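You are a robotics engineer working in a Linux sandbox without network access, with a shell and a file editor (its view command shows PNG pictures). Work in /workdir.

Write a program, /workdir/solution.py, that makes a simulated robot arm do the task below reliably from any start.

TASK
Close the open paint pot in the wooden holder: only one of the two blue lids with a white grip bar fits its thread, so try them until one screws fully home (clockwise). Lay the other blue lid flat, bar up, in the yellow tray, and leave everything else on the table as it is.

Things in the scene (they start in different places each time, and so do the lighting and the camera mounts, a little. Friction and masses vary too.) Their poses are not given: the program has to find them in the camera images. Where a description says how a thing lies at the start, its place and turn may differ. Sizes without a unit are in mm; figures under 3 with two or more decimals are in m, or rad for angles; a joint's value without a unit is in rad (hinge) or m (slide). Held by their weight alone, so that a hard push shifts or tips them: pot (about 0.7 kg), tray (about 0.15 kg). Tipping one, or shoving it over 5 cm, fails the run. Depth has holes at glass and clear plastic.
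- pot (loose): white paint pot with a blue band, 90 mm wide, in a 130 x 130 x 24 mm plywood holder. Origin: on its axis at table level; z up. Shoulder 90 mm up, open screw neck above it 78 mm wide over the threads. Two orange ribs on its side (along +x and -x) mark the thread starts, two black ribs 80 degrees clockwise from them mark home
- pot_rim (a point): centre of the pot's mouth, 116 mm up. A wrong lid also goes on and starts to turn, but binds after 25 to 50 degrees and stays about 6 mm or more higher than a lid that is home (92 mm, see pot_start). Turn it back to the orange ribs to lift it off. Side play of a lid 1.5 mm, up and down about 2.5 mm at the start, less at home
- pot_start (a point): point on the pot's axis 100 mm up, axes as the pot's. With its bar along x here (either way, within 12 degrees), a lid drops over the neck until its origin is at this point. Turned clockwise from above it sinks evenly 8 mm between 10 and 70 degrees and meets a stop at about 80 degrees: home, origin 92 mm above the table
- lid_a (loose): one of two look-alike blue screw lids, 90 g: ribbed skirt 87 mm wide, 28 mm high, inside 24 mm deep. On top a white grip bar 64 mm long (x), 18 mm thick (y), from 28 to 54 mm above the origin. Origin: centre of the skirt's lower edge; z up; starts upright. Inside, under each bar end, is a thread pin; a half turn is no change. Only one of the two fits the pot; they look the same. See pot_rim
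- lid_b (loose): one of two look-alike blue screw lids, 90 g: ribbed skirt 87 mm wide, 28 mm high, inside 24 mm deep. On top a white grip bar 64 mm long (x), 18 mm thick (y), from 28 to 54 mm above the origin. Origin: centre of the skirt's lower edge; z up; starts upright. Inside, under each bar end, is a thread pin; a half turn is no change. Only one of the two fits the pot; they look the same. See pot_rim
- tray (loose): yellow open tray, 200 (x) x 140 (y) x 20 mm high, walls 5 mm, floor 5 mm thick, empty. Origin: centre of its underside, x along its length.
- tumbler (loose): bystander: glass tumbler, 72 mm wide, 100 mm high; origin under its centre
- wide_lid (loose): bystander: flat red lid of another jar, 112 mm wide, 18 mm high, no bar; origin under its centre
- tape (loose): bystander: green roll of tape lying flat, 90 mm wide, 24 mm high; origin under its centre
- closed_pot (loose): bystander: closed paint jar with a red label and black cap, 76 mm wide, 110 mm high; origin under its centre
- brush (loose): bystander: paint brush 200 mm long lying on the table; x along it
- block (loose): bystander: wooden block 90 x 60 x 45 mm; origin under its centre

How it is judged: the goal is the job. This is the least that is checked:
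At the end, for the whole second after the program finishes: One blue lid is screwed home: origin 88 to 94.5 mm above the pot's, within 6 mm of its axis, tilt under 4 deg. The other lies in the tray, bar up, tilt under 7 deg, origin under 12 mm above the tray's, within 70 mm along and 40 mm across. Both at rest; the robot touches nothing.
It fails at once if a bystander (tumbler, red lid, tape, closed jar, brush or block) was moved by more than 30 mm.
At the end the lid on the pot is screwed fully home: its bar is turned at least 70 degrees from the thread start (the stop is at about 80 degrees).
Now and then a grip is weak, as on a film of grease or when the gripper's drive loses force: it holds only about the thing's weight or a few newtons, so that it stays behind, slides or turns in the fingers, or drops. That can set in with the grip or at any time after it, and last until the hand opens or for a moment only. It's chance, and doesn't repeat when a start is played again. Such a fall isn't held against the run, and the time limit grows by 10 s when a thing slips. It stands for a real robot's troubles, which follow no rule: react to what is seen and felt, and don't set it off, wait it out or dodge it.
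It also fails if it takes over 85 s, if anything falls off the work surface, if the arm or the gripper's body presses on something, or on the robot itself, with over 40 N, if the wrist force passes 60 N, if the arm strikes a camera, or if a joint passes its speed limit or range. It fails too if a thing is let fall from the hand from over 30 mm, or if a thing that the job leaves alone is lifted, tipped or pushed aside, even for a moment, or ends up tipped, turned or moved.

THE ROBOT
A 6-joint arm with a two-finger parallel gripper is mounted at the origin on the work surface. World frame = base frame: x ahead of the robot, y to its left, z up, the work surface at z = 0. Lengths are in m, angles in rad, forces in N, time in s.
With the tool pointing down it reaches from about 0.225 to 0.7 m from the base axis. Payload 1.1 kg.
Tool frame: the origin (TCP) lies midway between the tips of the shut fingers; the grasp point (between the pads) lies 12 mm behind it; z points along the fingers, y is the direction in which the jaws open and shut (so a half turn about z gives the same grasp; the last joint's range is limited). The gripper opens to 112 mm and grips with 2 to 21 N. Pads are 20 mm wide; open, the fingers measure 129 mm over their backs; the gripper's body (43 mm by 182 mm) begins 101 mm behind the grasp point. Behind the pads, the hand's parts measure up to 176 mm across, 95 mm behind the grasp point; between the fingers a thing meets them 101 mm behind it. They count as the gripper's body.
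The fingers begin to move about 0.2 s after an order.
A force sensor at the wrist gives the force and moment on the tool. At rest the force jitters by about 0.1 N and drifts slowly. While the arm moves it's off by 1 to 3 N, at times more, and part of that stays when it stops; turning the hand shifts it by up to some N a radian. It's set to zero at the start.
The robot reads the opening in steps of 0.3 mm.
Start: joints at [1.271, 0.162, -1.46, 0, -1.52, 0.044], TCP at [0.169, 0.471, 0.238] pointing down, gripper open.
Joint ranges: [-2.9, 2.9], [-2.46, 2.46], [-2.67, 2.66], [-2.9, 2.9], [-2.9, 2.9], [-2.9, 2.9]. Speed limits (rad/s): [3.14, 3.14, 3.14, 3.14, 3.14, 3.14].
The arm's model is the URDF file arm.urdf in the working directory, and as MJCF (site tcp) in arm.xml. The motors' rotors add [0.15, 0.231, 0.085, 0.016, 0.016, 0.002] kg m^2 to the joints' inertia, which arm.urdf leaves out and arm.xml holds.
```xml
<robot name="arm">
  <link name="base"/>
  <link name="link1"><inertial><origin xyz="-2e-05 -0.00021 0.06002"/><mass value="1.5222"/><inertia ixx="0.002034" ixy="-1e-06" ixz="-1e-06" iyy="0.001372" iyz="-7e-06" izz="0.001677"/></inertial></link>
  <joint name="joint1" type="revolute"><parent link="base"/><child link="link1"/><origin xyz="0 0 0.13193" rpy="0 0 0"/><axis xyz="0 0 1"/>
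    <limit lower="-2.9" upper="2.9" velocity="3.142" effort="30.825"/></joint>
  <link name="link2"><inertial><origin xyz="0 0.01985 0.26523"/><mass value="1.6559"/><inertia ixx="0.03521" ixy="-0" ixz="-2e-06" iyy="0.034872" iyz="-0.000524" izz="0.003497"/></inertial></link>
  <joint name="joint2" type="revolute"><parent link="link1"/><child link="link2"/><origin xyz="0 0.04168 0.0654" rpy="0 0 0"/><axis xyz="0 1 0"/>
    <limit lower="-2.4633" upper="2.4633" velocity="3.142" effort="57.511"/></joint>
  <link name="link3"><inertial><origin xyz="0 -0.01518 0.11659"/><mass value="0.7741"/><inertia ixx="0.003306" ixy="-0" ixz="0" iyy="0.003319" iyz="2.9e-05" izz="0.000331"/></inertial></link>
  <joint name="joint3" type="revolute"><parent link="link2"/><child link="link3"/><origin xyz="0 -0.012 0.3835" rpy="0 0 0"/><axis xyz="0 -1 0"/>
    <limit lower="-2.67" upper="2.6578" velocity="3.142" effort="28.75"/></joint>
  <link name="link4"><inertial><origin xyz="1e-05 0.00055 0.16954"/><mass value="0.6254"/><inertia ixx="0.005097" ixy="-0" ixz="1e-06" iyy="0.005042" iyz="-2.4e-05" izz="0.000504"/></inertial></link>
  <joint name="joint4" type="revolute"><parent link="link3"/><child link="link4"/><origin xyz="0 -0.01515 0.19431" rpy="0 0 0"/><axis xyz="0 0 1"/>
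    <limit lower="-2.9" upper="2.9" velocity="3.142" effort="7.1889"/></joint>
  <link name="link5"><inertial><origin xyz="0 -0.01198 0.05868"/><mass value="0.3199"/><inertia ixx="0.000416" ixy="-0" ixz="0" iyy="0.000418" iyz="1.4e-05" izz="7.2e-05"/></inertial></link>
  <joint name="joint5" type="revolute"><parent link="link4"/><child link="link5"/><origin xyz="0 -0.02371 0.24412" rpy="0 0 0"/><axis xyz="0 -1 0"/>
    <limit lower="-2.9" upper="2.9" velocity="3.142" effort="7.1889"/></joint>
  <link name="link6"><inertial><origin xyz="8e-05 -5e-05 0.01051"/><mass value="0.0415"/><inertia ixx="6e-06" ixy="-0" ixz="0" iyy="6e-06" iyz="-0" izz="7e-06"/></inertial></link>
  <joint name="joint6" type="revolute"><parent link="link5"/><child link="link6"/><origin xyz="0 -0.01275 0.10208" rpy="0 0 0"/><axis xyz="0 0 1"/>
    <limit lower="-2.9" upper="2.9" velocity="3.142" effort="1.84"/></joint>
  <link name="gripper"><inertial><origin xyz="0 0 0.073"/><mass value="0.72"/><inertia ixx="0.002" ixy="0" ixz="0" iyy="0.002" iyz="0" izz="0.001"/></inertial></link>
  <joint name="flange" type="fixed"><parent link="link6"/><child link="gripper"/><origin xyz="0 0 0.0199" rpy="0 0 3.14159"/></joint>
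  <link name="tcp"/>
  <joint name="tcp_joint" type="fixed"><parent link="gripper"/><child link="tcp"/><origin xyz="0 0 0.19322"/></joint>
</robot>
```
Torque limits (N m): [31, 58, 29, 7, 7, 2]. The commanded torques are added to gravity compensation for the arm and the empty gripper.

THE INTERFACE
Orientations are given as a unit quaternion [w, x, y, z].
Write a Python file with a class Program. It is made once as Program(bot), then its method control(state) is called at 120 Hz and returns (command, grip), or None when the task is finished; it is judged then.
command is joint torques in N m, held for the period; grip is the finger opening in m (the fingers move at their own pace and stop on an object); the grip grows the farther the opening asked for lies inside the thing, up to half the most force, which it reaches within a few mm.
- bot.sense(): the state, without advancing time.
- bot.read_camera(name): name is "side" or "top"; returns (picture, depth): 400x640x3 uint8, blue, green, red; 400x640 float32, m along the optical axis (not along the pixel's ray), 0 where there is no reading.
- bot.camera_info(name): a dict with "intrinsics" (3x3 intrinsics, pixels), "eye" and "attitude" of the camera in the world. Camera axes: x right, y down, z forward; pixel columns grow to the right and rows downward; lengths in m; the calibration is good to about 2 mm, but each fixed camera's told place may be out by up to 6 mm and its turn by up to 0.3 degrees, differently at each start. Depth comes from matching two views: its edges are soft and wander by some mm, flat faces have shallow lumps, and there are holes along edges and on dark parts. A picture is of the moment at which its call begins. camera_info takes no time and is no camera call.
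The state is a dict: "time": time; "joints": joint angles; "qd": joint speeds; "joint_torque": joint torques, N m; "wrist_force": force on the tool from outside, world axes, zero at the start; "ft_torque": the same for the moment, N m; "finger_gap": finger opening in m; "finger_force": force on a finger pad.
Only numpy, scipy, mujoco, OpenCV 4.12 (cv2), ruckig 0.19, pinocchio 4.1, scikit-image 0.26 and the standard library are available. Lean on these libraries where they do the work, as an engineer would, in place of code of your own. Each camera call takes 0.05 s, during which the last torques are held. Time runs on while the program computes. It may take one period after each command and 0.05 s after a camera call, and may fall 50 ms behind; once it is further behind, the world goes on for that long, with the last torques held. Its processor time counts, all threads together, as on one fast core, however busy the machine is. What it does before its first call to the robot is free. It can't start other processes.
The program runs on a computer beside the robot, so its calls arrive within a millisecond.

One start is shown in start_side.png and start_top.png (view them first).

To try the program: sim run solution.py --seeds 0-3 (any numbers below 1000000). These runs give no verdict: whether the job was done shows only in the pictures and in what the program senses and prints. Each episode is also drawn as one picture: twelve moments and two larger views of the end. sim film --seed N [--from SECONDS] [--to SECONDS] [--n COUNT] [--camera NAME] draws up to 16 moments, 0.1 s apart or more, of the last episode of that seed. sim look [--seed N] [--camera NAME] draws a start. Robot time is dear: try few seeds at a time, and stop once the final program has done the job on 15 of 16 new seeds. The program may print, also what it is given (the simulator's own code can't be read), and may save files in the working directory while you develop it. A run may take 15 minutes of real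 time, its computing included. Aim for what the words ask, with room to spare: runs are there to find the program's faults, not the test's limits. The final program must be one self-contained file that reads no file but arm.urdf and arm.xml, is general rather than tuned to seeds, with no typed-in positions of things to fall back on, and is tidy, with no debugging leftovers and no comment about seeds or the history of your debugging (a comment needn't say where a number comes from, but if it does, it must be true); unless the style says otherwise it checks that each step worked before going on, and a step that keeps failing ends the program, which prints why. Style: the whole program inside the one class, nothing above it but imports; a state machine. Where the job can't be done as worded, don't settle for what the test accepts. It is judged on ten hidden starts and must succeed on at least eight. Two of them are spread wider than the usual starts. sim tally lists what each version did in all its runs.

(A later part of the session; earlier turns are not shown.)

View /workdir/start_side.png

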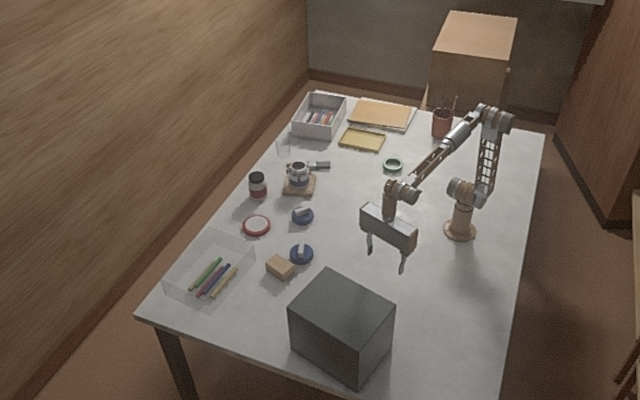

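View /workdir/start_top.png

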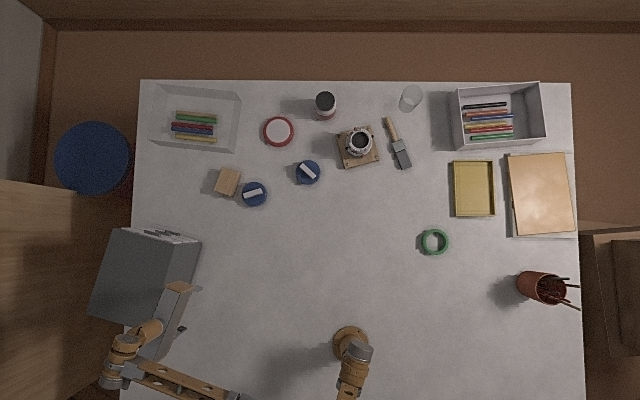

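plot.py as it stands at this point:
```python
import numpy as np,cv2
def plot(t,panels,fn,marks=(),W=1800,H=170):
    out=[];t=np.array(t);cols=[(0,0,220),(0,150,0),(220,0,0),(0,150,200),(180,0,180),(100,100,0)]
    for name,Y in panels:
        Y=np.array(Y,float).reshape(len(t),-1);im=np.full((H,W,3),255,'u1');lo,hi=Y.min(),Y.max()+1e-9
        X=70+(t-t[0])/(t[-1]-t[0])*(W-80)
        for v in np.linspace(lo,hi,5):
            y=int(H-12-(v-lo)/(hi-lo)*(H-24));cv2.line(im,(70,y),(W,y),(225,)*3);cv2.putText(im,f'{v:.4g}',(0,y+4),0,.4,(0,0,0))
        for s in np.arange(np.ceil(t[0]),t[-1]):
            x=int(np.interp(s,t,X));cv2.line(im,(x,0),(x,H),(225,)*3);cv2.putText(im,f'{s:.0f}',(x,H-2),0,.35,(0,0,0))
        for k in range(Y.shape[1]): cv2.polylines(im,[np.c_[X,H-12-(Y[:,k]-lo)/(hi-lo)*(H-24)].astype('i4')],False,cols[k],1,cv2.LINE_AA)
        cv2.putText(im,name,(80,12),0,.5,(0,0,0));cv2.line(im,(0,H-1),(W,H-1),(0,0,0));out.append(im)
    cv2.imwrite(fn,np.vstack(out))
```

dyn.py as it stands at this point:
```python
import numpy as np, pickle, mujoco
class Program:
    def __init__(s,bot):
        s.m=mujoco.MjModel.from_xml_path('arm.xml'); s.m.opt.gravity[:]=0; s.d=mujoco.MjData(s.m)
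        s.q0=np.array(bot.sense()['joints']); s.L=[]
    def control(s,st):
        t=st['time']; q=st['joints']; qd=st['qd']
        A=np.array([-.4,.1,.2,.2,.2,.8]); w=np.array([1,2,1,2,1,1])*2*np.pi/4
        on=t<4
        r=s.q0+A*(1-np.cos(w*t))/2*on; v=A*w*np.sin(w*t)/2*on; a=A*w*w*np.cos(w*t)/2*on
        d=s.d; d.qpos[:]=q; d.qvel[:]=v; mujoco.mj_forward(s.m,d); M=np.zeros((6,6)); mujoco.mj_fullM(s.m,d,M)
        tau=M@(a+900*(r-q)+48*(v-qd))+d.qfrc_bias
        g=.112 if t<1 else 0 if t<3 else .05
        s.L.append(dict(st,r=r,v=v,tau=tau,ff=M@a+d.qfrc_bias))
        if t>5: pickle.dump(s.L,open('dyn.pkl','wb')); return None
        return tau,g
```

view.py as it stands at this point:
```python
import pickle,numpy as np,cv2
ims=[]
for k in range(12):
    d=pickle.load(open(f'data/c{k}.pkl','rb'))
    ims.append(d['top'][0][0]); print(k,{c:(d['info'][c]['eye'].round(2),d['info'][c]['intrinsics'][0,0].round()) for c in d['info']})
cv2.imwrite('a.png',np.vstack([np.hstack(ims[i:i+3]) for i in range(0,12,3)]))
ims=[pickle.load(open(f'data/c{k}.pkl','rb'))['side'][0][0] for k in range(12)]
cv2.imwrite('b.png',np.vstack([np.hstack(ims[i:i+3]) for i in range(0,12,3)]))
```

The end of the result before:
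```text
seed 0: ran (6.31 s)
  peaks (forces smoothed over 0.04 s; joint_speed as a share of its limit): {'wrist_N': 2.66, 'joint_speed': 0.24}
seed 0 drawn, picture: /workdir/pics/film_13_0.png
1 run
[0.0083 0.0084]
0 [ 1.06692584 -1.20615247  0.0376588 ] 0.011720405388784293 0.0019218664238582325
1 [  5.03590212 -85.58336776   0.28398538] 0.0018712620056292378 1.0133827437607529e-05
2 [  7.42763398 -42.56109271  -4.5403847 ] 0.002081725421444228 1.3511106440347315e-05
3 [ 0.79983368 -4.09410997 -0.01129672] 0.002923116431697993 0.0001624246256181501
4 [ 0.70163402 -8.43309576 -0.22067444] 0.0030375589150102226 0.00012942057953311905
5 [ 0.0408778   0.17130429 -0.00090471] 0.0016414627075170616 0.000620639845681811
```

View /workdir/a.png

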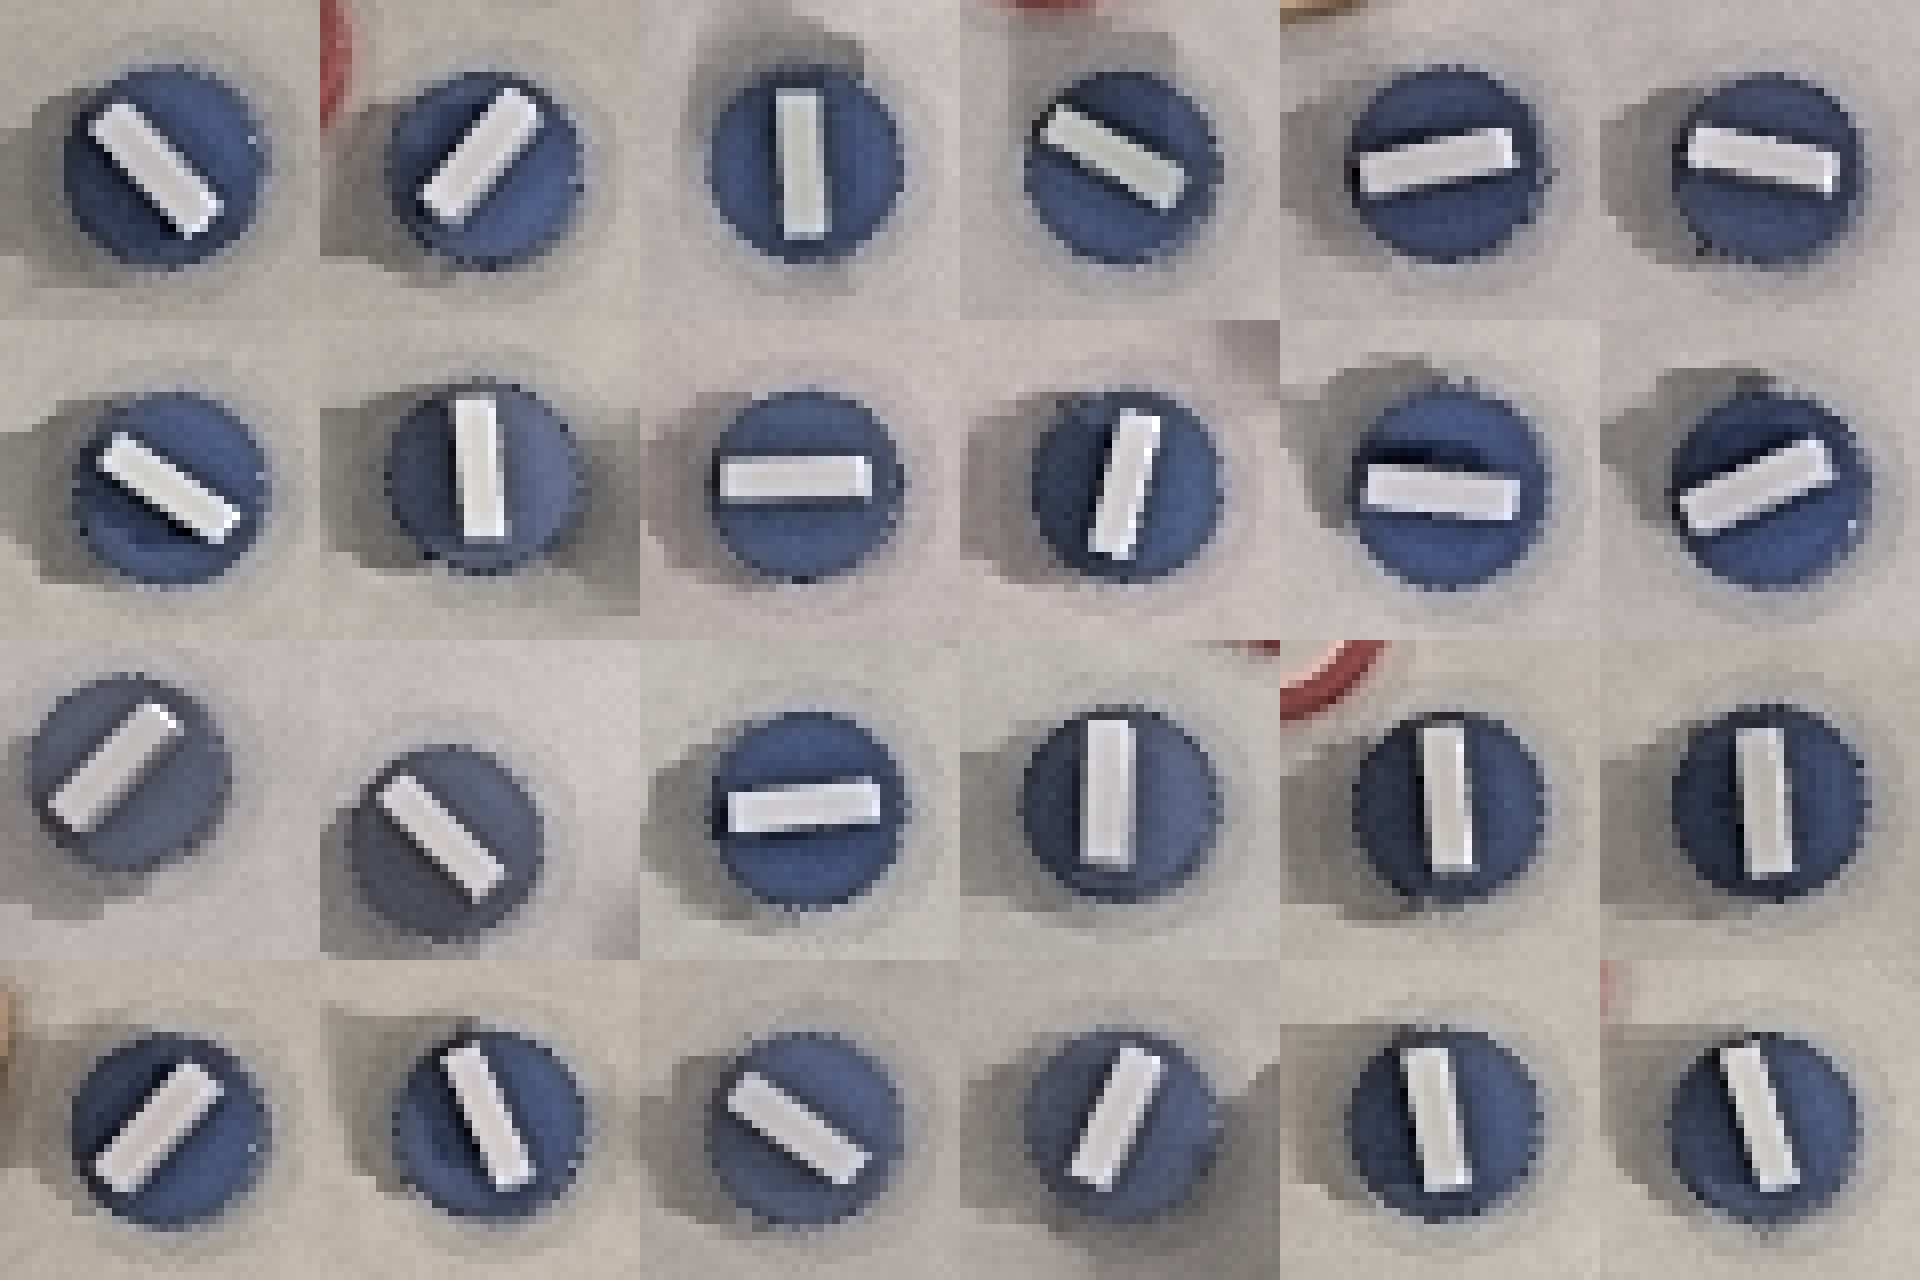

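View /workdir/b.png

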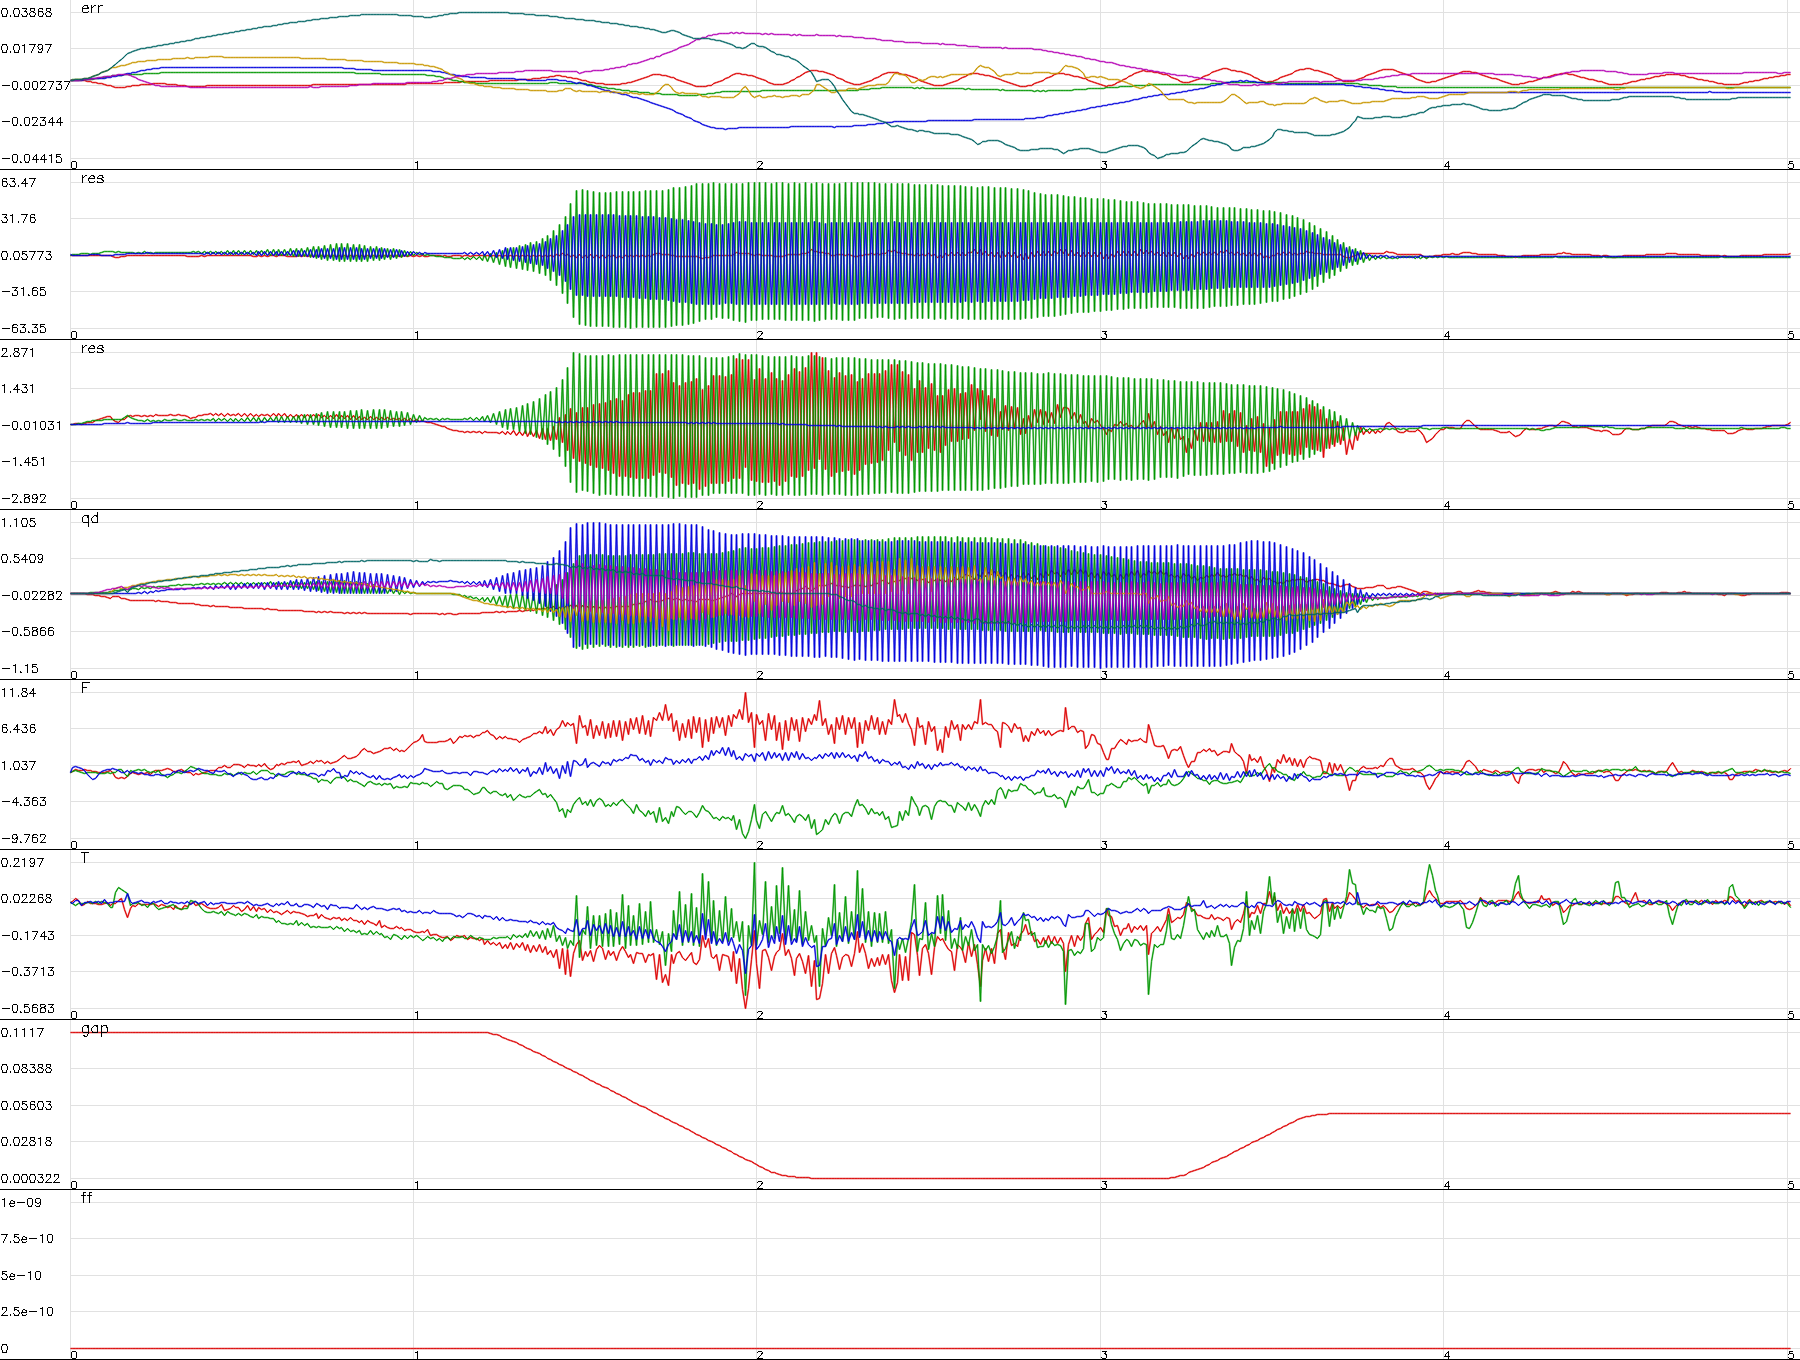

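```bash
cd /workdir; sed -i 's/tau=M@(a+900\*(r-q)+48\*(v-qd))+d.qfrc_bias/tau=M@a+np.array([400,600,300,50,50,6])*(r-q)+np.array([18,27,10,1.8,1.8,.22])*(v-qd)+d.qfrc_bias/; s/A=np.array(\[-.4,.1,.2,.2,.2,.8\])/A=np.array([-.9,.1,.2,.1,-.1,1.8])/' dyn.py;  sim run dyn.py --seeds 1
cat > d.py <<'E'
import pickle,numpy as np
from plot import plot
L=pickle.load(open('dyn.pkl','rb'));g=lambda k:np.array([l[k] for l in L])
t=g('time')
res=g('tau')-g('ff');v=g('qd')
for j in range(6):
    w=abs(v[:,j])>.03;print(j,np.linalg.lstsq(np.c_[np.sign(v[w,j]),v[w,j],np.ones(w.sum())],res[w,j],rcond=None)[0], v[-50:,j].std(), g('joints')[-50:,j].std())
plot(t,[('err',(g('r')-g('joints'))[:,:5]),('res',res[:,:3]),('res',res[:,3:]),('qd',v),('F',g('wrist_force')),('T',g('ft_torque')),('jt',g('joint_torque')-g('joint_torque')[0])],'b.png')
E
python3 d.py
```

View /workdir/b.png

```text
seed 1: ran (6.31 s)
  peaks (forces smoothed over 0.04 s; joint_speed as a share of its limit): {'wrist_N': 1.11, 'joint_speed': 0.45}
seed 1 drawn, picture: /workdir/pics/film_14_1.png
1 run
0 [0.69041597 0.65406556 0.00250822] 0.0018026476944473712 5.315628952553274e-06
1 [ 2.4694152  -1.51901075 -0.01291335] 0.001913424540119876 5.247202537991003e-06
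2 [1.34026039e+00 1.23927411e-01 9.42309659e-04] 0.0014304032948761938 6.809624128159888e-06
3 [0.23615072 0.35285423 0.00081504] 0.0016870743113792048 5.430832862729567e-06
4 [0.14273575 0.60872325 0.00199717] 0.0017414943620675336 4.9946003994113224e-06
5 [ 0.03527375  0.18130326 -0.00085093] 0.001956229472448259 4.947298578493718e-06
```

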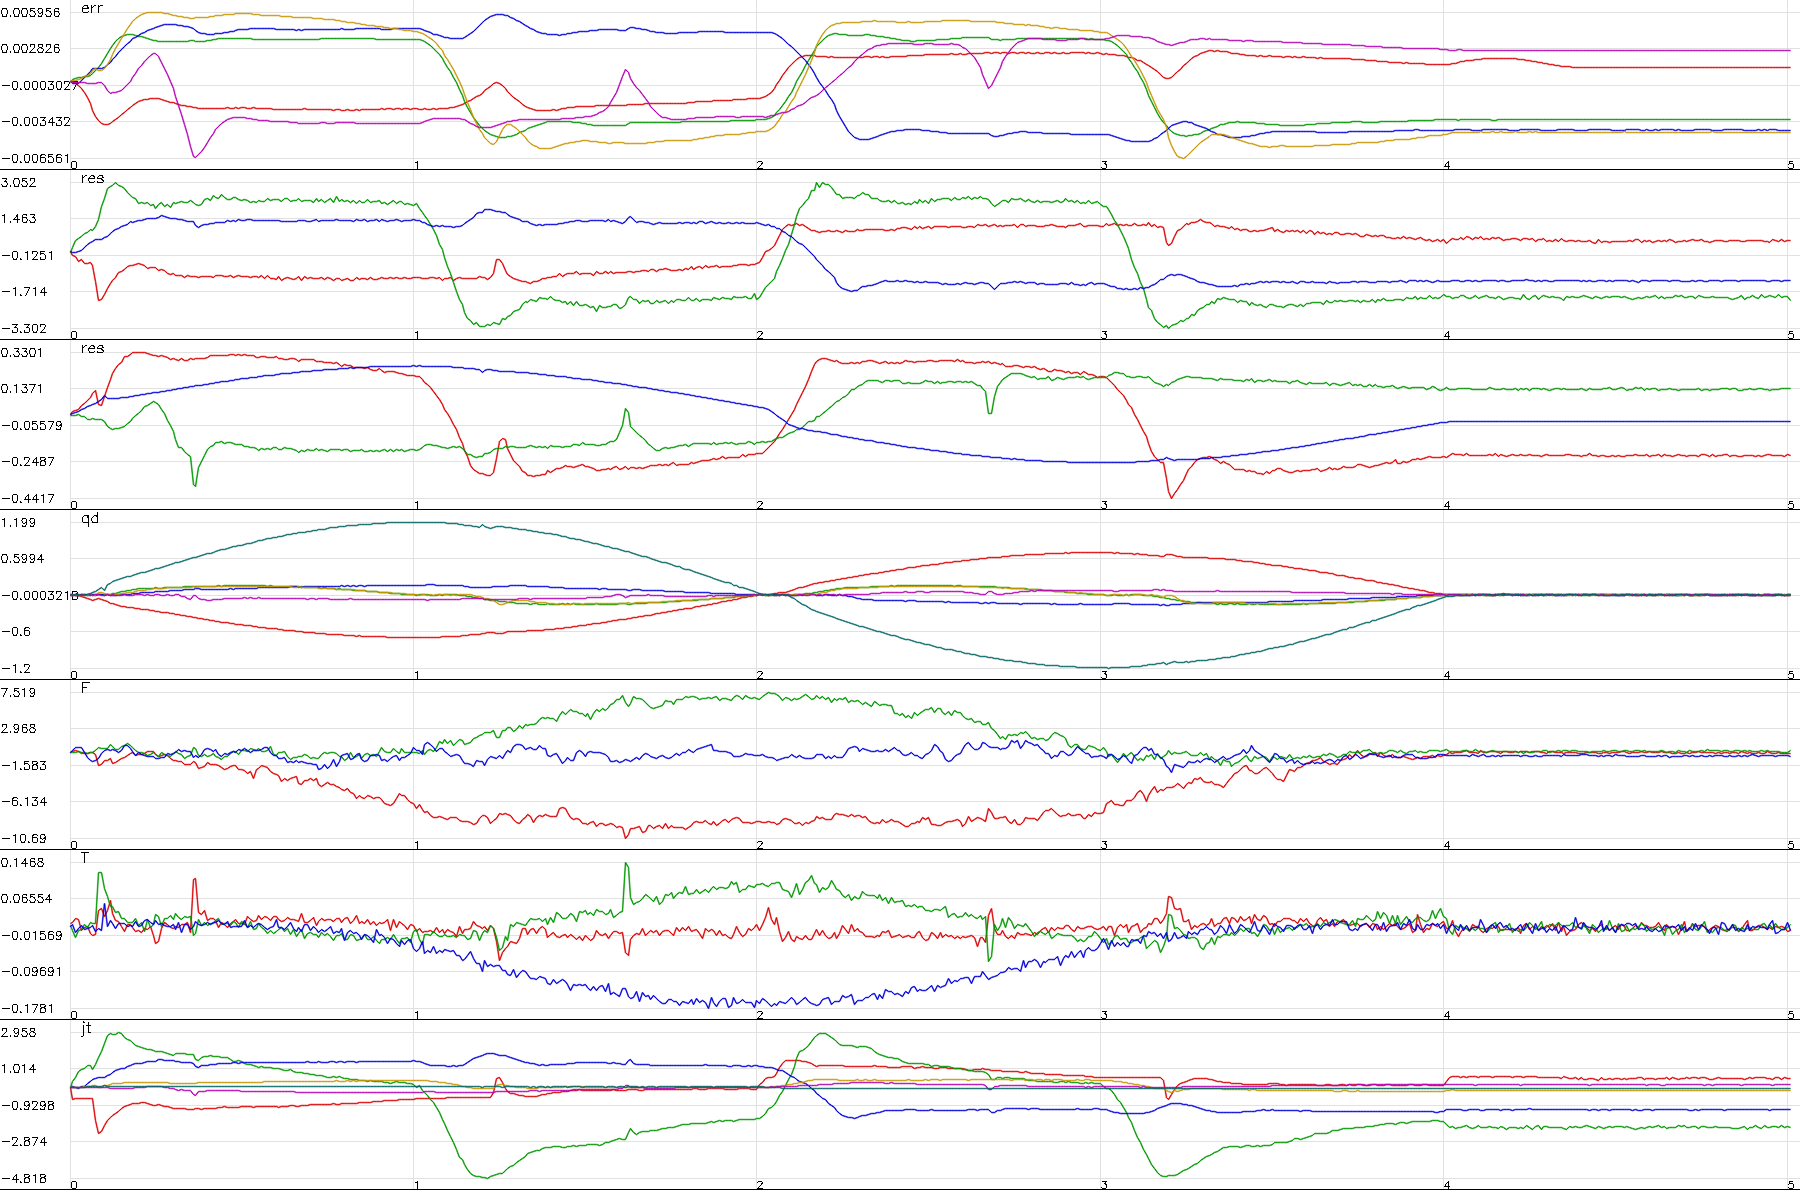

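```bash
cd /workdir; cat > solution.py <<'E'
import types

import cv2
import numpy as np
import pinocchio as pin
import ruckig
from scipy.optimize import least_squares
from scipy.spatial.transform import Rotation


class Program:
    """Screws the fitting lid onto the paint pot and lays the other one in the tray.

    A state machine: every `state_*` method is a generator that yields once per
    control period and returns the name of the next state. `state_look` reads the
    scene and picks the next job; any step that goes wrong leads back to it.
    A pose is (x, y, z, yaw) of the TCP with the tool pointing down; the bar of a
    held lid lies along the yaw direction.
    """

    DT = 1 / 120

    # Arm. The damping is bounded by the rotor inertias, as the gears have play.
    KP = np.array([400, 600, 300, 50, 50, 6.0])
    KD = np.array([18, 27, 10, 1.8, 1.8, 0.22])
    KI = 5 * KP
    DRY_FRICTION = np.array([0.65, 0.6, 0.25, 0.16, 0.14, 0.035])
    LOAD_FRICTION = 0.14
    VISCOUS_FRICTION = np.array([0.65, 0.5, 0.3, 0.3, 0.4, 0.18])
    MAX_TORQUE = np.array([15, 25, 14, 4, 4, 1.0])
    MAX_ROLL = 2.6

    # Things.
    LID_RADIUS, LID_HEIGHT = 0.0435, 0.028
    BAR_LENGTH, BAR_WIDTH, BAR_TOP = 0.064, 0.018, 0.054
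    RIM_Z, START_Z, HOME_Z = 0.116, 0.100, 0.092
    HOLDER_SIDE, HOLDER_Z = 0.130, 0.024
    RIB_RADIUS, RIB_Z = 0.049, 0.080
    HOME_TURN = np.radians(80)
    TRAY_LENGTH, TRAY_WIDTH, TRAY_FLOOR = 0.200, 0.140, 0.005

    # Handling.
    GRASP_Z = 0.032  # TCP above the origin of a held lid
    TRAVEL_Z = 0.200
    OPEN, WIDE_OPEN = 0.050, 0.112
    STOP_TORQUE = 0.15
    MAX_VISITS = 8

    def __init__(self, bot):
        self.model = pin.buildModelFromUrdf("arm.urdf")
        self.model.armature[:] = [0.15, 0.231, 0.085, 0.016, 0.016, 0.002]
        self.data = self.model.createData()
        self.tcp_frame = self.model.getFrameId("tcp")
        self.bot = bot
        self.sensed = bot.sense()

        self.q_ref = np.array(self.sensed["joints"])
        self.pose = self.forward(self.q_ref)
        self.otg = ruckig.Ruckig(4, self.DT)
        self.otg_in = ruckig.InputParameter(4)
        self.otg_out = ruckig.OutputParameter(4)
        self.otg_in.current_position = list(self.pose)
        self.ref = self.pose.copy()
        self.aim(self.pose)
        self.integral = np.zeros(6)
        self.compliant = False
        self.coasting = False
        self.stiffness = self.KP
        self.force = np.zeros(3)
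        self.twist = 0.0
        self.grip = self.WIDE_OPEN

        self.camera = None
        self.pot = None
        self.tray = None
        self.lids = []
        self.lid = None
        self.gauged = False
        self.machine = self.run()

    def control(self, state):
        self.sensed = state
        self.pose = self.forward(np.array(state["joints"]))
        self.force += 0.25 * (state["wrist_force"] - self.force)
        try:
            next(self.machine)
        except StopIteration:
            return None
        return self.servo(), self.grip

    def run(self):
        state, visits = "look", {}
        while state != "done":
            visits[state] = visits.get(state, 0) + 1
            if visits[state] > self.MAX_VISITS:
                self.say(f"giving up: step '{state}' keeps failing")
                return
            state = yield from getattr(self, "state_" + state)()

    def say(self, text):
        print(f"{self.sensed['time']:5.1f} s  {text}")

    # ------------------------------------------------------------------ states

    #STATES

    # ------------------------------------------------------------------ motion

    @staticmethod
    def wrap(angle, period=np.pi):
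        return (angle + period / 2) % period - period / 2

    @staticmethod
    def unit(angle):
        return np.array([np.cos(angle), np.sin(angle)])

    def forward(self, q):
        pin.framesForwardKinematics(self.model, self.data, q)
        tcp = self.data.oMf[self.tcp_frame]
        yaw = np.arctan2(tcp.rotation[1, 0], tcp.rotation[0, 0])
        nominal = q[0] - q[5]
        return np.append(tcp.translation, nominal + self.wrap(yaw - nominal, 2 * np.pi))

    def hand_yaw(self, xy, yaw, turn=0.0):
        """The nearest half-turn twin of `yaw` that leaves room to turn by `turn` at `xy`."""
        azimuth = np.arctan2(xy[1], xy[0])
        twins = azimuth + self.wrap(yaw - azimuth) + np.pi * np.array([-1, 0, 1])
        twins = [t for t in twins if max(abs(t - azimuth), abs(t + turn - azimuth)) < self.MAX_ROLL]
        return min(twins, key=lambda t: abs(t - self.ref[3]))

    def aim(self, pose, speed=0.45, spin=1.8):
        """Sets the pose towards which the reference runs."""
        self.target = np.array(pose, float)
        self.otg_in.target_position = list(self.target)
        self.otg_in.max_velocity = [speed] * 3 + [spin]
        self.otg_in.max_acceleration = [1.5] * 3 + [8.0]
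        self.otg_in.max_jerk = [15.0] * 3 + [80.0]
        self.otg_in.synchronization = ruckig.Synchronization.Phase
        self.arrived = False

    def halt(self, pose):
        """Puts the reference at rest at `pose`, which must be close to it."""
        self.otg_in.current_position = list(pose)
        self.otg_in.current_velocity = [0.0] * 4
        self.otg_in.current_acceleration = [0.0] * 4
        self.aim(pose)

    def servo(self):
        """One period of reference generation, inverse kinematics and joint control."""
        if self.coasting:
            return np.zeros(6)
        self.arrived = self.otg.update(self.otg_in, self.otg_out) == ruckig.Result.Finished
        self.otg_out.pass_to_input(self.otg_in)
        self.ref = np.array(self.otg_out.new_position)
        goal = pin.rpy.rpyToMatrix(np.pi, 0, self.ref[3])
        for _ in range(2):
            jacobian = pin.computeFrameJacobian(
                self.model, self.data, self.q_ref, self.tcp_frame, pin.LOCAL_WORLD_ALIGNED)
            tcp = pin.updateFramePlacement(self.model, self.data, self.tcp_frame)
            miss = np.append(self.ref[:3] - tcp.translation, pin.log3(goal @ tcp.rotation.T))
            inverse = np.linalg.inv(jacobian)
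            self.q_ref = self.q_ref + inverse @ miss
        to_joints = inverse[:, [0, 1, 2, 5]]
        qd_ref = to_joints @ self.otg_out.new_velocity
        qdd_ref = to_joints @ self.otg_out.new_acceleration

        gravity = pin.computeGeneralizedGravity(self.model, self.data, self.q_ref).copy()
        inertial = pin.rnea(self.model, self.data, self.q_ref, qd_ref, qdd_ref) - gravity
        dry = self.DRY_FRICTION + self.LOAD_FRICTION * np.abs(gravity)
        friction = dry * np.tanh(qd_ref / 0.005) + self.VISCOUS_FRICTION * qd_ref
        error = self.q_ref - self.sensed["joints"]
        if self.compliant:
            self.integral *= 0.95
        else:
            self.integral = np.clip(self.integral + self.KI * error * self.DT, -dry, dry)
        feedback = self.stiffness * error + self.KD * (qd_ref - self.sensed["qd"])
        self.twist += 0.3 * (feedback[5] - self.twist)  # clockwise torque that the hand exerts
        torque = inertial + friction + feedback + self.integral
        return np.clip(torque, -self.MAX_TORQUE, self.MAX_TORQUE)

    def wait(self, seconds):
        end = self.sensed["time"] + seconds
        while self.sensed["time"] < end:
            yield

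    def move(self, pose, speed=0.45, spin=1.8, blend=0.0, until=None):
        """Moves to `pose`, or to within `blend` of it. True if `until` cut the move short."""
        self.aim(pose, speed, spin)
        while not self.arrived and not np.linalg.norm(self.target[:3] - self.ref[:3]) < blend:
            yield
            if until and until():
                return True
        return False

    def move_z(self, z, **options):
        return (yield from self.move([*self.target[:2], z, self.target[3]], **options))

    def set_grip(self, opening):
        """Orders an opening and waits until the fingers have come to rest."""
        self.grip = opening
        yield from self.wait(0.3)
        gap = np.inf
        while abs(gap - self.sensed["finger_gap"]) > 0.0005:
            gap = self.sensed["finger_gap"]
            yield from self.wait(0.08)

    def holding(self):
        return 0.012 < self.sensed["finger_gap"] < 0.030

    # -------------------------------------------------------------- perception

    def snapshot(self):
        """Averages a few top pictures. The arm coasts meanwhile, held by its friction."""
        self.coasting = True
        yield
        frames = [self.bot.read_camera("top") for _ in range(3)]
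        picture = np.mean([f[0] for f in frames], axis=0, dtype=np.float32)
        depths = np.array([f[1] for f in frames])
        count = np.count_nonzero(depths, axis=0)
        depth = np.where(count > 0, depths.sum(axis=0) / np.maximum(count, 1), np.nan)
        if self.camera is None:
            self.level_camera(depth)
        points = self.camera.eye + self.camera.rays * depth[..., None]
        picture /= np.median(picture[np.abs(points[..., 2]) < 0.004][::20], axis=0)
        blue, green, red = cv2.split(picture / (picture.sum(axis=2, keepdims=True) + 0.05))
        reach = np.hypot(points[..., 0], points[..., 1])
        return types.SimpleNamespace(
            picture=picture, points=points, blueness=blue - red, yellowness=np.minimum(red, green) - blue,
            workspace=(reach > 0.18) & (reach < 0.85) & (points[..., 2] > -0.02) & (points[..., 2] < 0.18))

    def level_camera(self, depth):
        """Corrects the camera's told tilt and height so that the table lies at z = 0."""
        info = self.bot.camera_info("top")
        eye, intrinsics = np.array(info["eye"]), np.array(info["intrinsics"])
        rotation = Rotation.from_quat(np.roll(info["attitude"], -1)).as_matrix()
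        rows, columns = np.indices(depth.shape)
        rays = np.dstack([columns, rows, np.ones_like(rows)]) @ np.linalg.inv(intrinsics).T
        points = (rays[::3, ::3] * depth[::3, ::3, None]).reshape(-1, 3) @ rotation.T
        design = np.column_stack([points[:, :2], np.ones(len(points))])
        plane = np.array([0, 0, -eye[2]])
        for tolerance in (0.015, 0.008, 0.004, 0.004):
            table = np.abs(design @ plane - points[:, 2]) < tolerance
            plane = np.linalg.lstsq(design[table], points[table, 2], rcond=None)[0]
        rotation = Rotation.from_rotvec([-plane[1], plane[0], 0]).as_matrix() @ rotation
        eye[2] = -plane[2]
        self.camera = types.SimpleNamespace(eye=eye, rays=rays @ rotation.T, projection=intrinsics @ rotation.T)

    def sample(self, image, xy, z):
        """The image's values where it shows the points `xy` (rows x columns x 2) at height `z`."""
        points = np.dstack([xy, np.full(xy.shape[:2], z)])
        pixels = ((points - self.camera.eye) @ self.camera.projection.T).astype(np.float32)
        return cv2.remap(image.astype(np.float32), pixels[..., :2] / pixels[..., 2:], None, cv2.INTER_LINEAR)

    def sample_rings(self, image, centre, z, radii, angles):
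        return self.sample(image, centre + radii[:, None, None] * self.unit(angles).T, z)

    def on_plane(self, rays, z):
        """Where camera rays meet the level `z`."""
        return self.camera.eye[:2] + rays[..., :2] / rays[..., 2:] * (z - self.camera.eye[2])

    def find_pot(self, view):
        """The pot is the thing of its height that has wood all round it."""
        height = view.points[..., 2]
        tall = view.workspace & (height > 0.085) & (height < 0.135)
        wood = (view.yellowness > 0.025) & (np.abs(height - self.HOLDER_Z) < 0.012)
        count, labels, stats, _ = cv2.connectedComponentsWithStats(tall.astype(np.uint8))
        angles = np.radians(np.arange(0, 360, 5))
        best, centre = 0.45, None
        for label in range(1, count):
            if 200 < stats[label, cv2.CC_STAT_AREA] < 1200:
                xy = view.points[labels == label, :2].mean(axis=0)
                ring = self.sample_rings(wood, xy, self.HOLDER_Z, np.arange(0.05, 0.07, 0.003), angles)
                if ring.max(axis=0).mean() > best:
                    best, centre = ring.max(axis=0).mean(), xy
        if centre is None:
            return None

        grey = view.picture.mean(axis=2)
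        radii = np.arange(0.016, 0.038, 0.0005)
        design = np.column_stack([self.unit(angles).T, np.ones(len(angles))])
        for _ in range(3):
            profiles = self.sample_rings(np.log(grey + 0.3), centre, self.RIM_Z, radii, angles)
            edge = radii[np.argmax(profiles[6:] - profiles[:-6], axis=0) + 3]
            mouth = least_squares(lambda p: design @ p - edge, [0, 0, np.median(edge)], loss="soft_l1", f_scale=0.001)
            centre = centre + mouth.x[:2]

        yaws = self.holder_yaw(view, centre) + np.array([0, np.pi / 2])
        spread = np.radians([-3, 0, 3])
        ribs = [[self.sample_rings(view.picture[..., 2], centre, self.RIB_Z, self.RIB_RADIUS + np.array([-0.002, 0, 0.002]),
                                   yaw - self.HOME_TURN + side + spread).min() for side in (0, np.pi)] for yaw in yaws]
        self.dbg = (best, mouth.x[2], np.round(ribs, 2))
        return types.SimpleNamespace(xy=centre, yaw=yaws[np.argmin(np.sum(ribs, axis=1))])

    def holder_yaw(self, view, centre):
        """The turn of the square holder, up to quarter turns, from the direction of its edges."""
        offsets = np.mgrid[-0.1:0.1:0.002, -0.1:0.1:0.002].transpose(1, 2, 0)
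        wood = np.clip(self.sample(-view.blueness, centre + offsets, self.HOLDER_Z), 0, 0.2)
        slope = np.dstack(np.gradient(cv2.GaussianBlur(wood, None, 1.0)))

        def edge_strength(yaw):
            total = 0.0
            for side in range(4):
                normal, tangent = self.unit(yaw + side * np.pi / 2), self.unit(yaw + (side + 1) * np.pi / 2)
                along = np.linspace(-0.055, 0.055, 28)[:, None] * tangent
                outwards = (self.HOLDER_SIDE / 2 + np.arange(-0.003, 0.0061, 0.001))[:, None, None] * normal
                cells = ((outwards + along + 0.1) / 0.002).astype(np.float32)
                fall = -cv2.remap(slope, cells[..., 1], cells[..., 0], cv2.INTER_LINEAR) @ normal
                total += fall.mean(axis=1).max()
            return total

        coarse = max(np.radians(np.arange(0, 90, 3)), key=edge_strength)
        return max(coarse + np.radians(np.arange(-3, 3.1, 0.5)), key=edge_strength)

    def find_tray(self, view):
        """Matches a yellow frame of the tray's size, with nothing yellow round it."""
        cell = 0.005
        grid = np.mgrid[-0.1:0.85:cell, -0.85:0.85:cell].transpose(1, 2, 0)
        yellow = np.clip(view.yellowness / 0.12, 0, 1) * (view.workspace & (view.points[..., 2] < 0.035))
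        plan = self.sample(yellow, grid, 0.015)
        offsets = np.mgrid[-28:29, -28:29].transpose(1, 2, 0) * cell
        best, tray = 0.5, None
        for yaw in np.radians(np.arange(0, 180, 4)):
            outside = np.maximum(np.abs(offsets @ self.unit(yaw)) - self.TRAY_LENGTH / 2,
                                 np.abs(offsets @ self.unit(yaw + np.pi / 2)) - self.TRAY_WIDTH / 2)
            frame, border = (outside < 0) & (outside > -0.02), (outside > 0) & (outside < 0.015)
            score = cv2.filter2D(plan, -1, frame / frame.sum() - border / border.sum())
            if score.max() > best:
                best = score.max()
                tray = types.SimpleNamespace(xy=grid.reshape(-1, 2)[score.argmax()], yaw=yaw, best=best)
        return tray

    def find_lids(self, view):
        """Up to two blue discs of a lid's size."""
        blue = view.workspace & (view.points[..., 2] > 0.012) & (view.blueness > 0.04)
        discs = cv2.morphologyEx(blue.astype(np.uint8), cv2.MORPH_OPEN, np.ones((2, 2)))
        discs = cv2.morphologyEx(discs, cv2.MORPH_CLOSE, cv2.getStructuringElement(cv2.MORPH_ELLIPSE, (11, 11)))
        inset = cv2.distanceTransform(discs, cv2.DIST_L2, 5)
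        lids = []
        while len(lids) < 2 and inset.max() > 7:
            row, column = np.unravel_index(inset.argmax(), inset.shape)
            cv2.circle(inset, (int(column), int(row)), 16, 0, -1)
            window = np.s_[max(row - 20, 0):row + 21, max(column - 20, 0):column + 21]
            lids.append(self.measure_lid(view, window, self.camera.rays[row, column]))
        return lids

    def measure_lid(self, view, window, centre_ray):
        """Height and tilt of a lid from depth; place and turn from a fit of its outline to the picture."""
        points, rays, colours = view.points[window], self.camera.rays[window], view.picture[window]
        blue = (view.blueness[window] > 0.04) & np.isfinite(points[..., 2])
        top = np.median(points[blue, 2])
        xy = self.on_plane(centre_ray, top)
        distance = np.linalg.norm(self.on_plane(rays, top) - xy, axis=2)
        inner = distance < 0.036
        bright = inner & (colours[..., 2] > np.mean(np.percentile(colours[inner, 2], [30, 92])))
        spread = np.cov(self.on_plane(rays[bright], top).T)
        yaw = 0.5 * np.arctan2(2 * spread[0, 1], spread[0, 0] - spread[1, 1])

        face = points[blue & inner & (cv2.dilate(bright.astype(np.uint8), np.ones((5, 5))) == 0)]
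        if len(face) < 20:
            face = points[blue]
        plane = np.linalg.lstsq(np.column_stack([face[:, :2] - xy, np.ones(len(face))]), face[:, 2], rcond=None)[0]
        z = plane[2] - self.LID_HEIGHT

        near = distance < 0.052
        rays, colours = rays[near], colours[near]
        skirt = np.array([self.on_plane(rays, z + h) for h in np.linspace(0, self.LID_HEIGHT, 3)])
        bar = np.array([self.on_plane(rays, z + h) for h in np.linspace(self.LID_HEIGHT, self.BAR_TOP, 4)])
        shading = np.column_stack([np.ones(len(rays)), (skirt[-1] - xy) / self.LID_RADIUS])

        def cover(outside):
            return 0.5 - 0.5 * np.tanh(outside / 0.0016)

        def render(guess):
            lid = cover(np.linalg.norm(skirt - guess[:2], axis=2).min(axis=0) - self.LID_RADIUS)
            along = cover(np.abs((bar - guess[:2]) @ self.unit(guess[2])) - self.BAR_LENGTH / 2)
            across = cover(np.abs((bar - guess[:2]) @ self.unit(guess[2] + np.pi / 2)) - self.BAR_WIDTH / 2)
            whole, crest = (along * across).max(axis=0), along[-1] * across[-1]
            layers = np.column_stack([crest, (whole - crest) * along[-1], (whole - crest) * (1 - along[-1]),
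                                      shading * (lid * (1 - whole))[:, None],
                                      shading * ((1 - lid) * (1 - whole))[:, None]])
            paints = np.linalg.solve(layers.T @ layers + 0.01 * np.eye(9), layers.T @ colours)
            return layers @ paints, paints

        fit = least_squares(lambda guess: (render(guess)[0] - colours).ravel(), [*xy, yaw],
                            x_scale=[0.001, 0.001, 0.05], xtol=1e-4, max_nfev=15)
        paints = render(fit.x)[1]
        return types.SimpleNamespace(xy=fit.x[:2], z=z, yaw=fit.x[2], tilt=np.arctan(np.hypot(*plane[:2])),
                                     bar_up=paints[0, 2] > 1.6 * paints[3, 2], con=paints[0, 2]/paints[3, 2], rms=fit.fun.std())
E
cat > vt.py <<'E'
import pickle,numpy as np,cv2,time,glob,sys
cv2.setNumThreads(1)
from solution import Program
class Bot:
    def __init__(s,d): s.d=d;s.i=0
    def sense(s): return dict(joints=np.array([1.271,0.162,-1.46,0,-1.52,0.044]),time=0)
    def read_camera(s,n): s.i+=1; return s.d[n][s.i%len(s.d[n])]
    def camera_info(s,n): return s.d['info'][n]
out=[]
for k in range(12):
    d=pickle.load(open(f'data/c{k}.pkl','rb'));p=Program(Bot(d))
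    t=[time.time()]
    g=p.snapshot();next(g)
    try: next(g)
    except StopIteration as e: v=e.value
    t.append(time.time());pot=p.find_pot(v);t.append(time.time());tr=p.find_tray(v);t.append(time.time());L=p.find_lids(v);t.append(time.time())
    print(k,np.diff(t).round(2),pot.xy.round(3),np.degrees(pot.yaw).round(1),str(getattr(p,'dbg','')).replace('\n',''),tr.xy.round(3),getattr(tr,'best',0))
    for l in L: print('    ',{k:np.round(x,4).tolist() for k,x in vars(l).items()})
    im=cv2.resize(d['top'][0][0],None,fx=3,fy=3,interpolation=cv2.INTER_CUBIC)
    def px(xy,z):
        q=p.camera.projection@(np.r_[xy,z]-p.camera.eye);return tuple(((q[:2]/q[2]+.5)*3-.5).round().astype(int).tolist())
    def rect(c,yaw,a,b,z): cv2.polylines(im,[np.array([px(c+i*a/2*p.unit(yaw)+j*b/2*p.unit(yaw+np.pi/2),z) for i,j in[(1,1),(1,-1),(-1,-1),(-1,1)]])],True,(0,255,0))
    rect(pot.xy,pot.yaw,.13,.13,.024);rect(pot.xy,pot.yaw,.12,0,.08);rect(tr.xy,tr.yaw,.2,.14,.02)
    for l in L: rect(l.xy,l.yaw,.064,.018,l.z+.054)
    out.append(im[390:830,660:1480])
cv2.imwrite('a.png',np.vstack([np.hstack(out[i:i+3]) for i in range(0,12,3)]))
print(p.pose)
E
OMP_NUM_THREADS=1 python3 vt.py
```

View /workdir/a.png

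```text
0 [0.09 0.03 0.27 0.04] [ 0.496 -0.162] 153.5 (np.float32(0.7204454), np.float64(0.027749719349022532), array([[1.  , 0.73],       [0.07, 0.18]], dtype=float32)) [ 0.435 -0.375] 0.6485242
Traceback (most recent call last):
numpy._core._exceptions._UFuncOutputCastingError: Cannot cast ufunc 'multiply' output from dtype('float64') to dtype('bool') with casting rule 'same_kind'

During handling of the above exception, another exception occurred:

Traceback (most recent call last):
  File "/workdir/vt.py", line 18, in <module>
    for l in L: print('    ',{k:np.round(x,4).tolist() for k,x in vars(l).items()})
                                ~~~~~~~~^^^^^
numpy._core._exceptions._UFuncOutputCastingError: Cannot cast ufunc 'multiply' output from dtype('float64') to dtype('bool') with casting rule 'same_kind'
```

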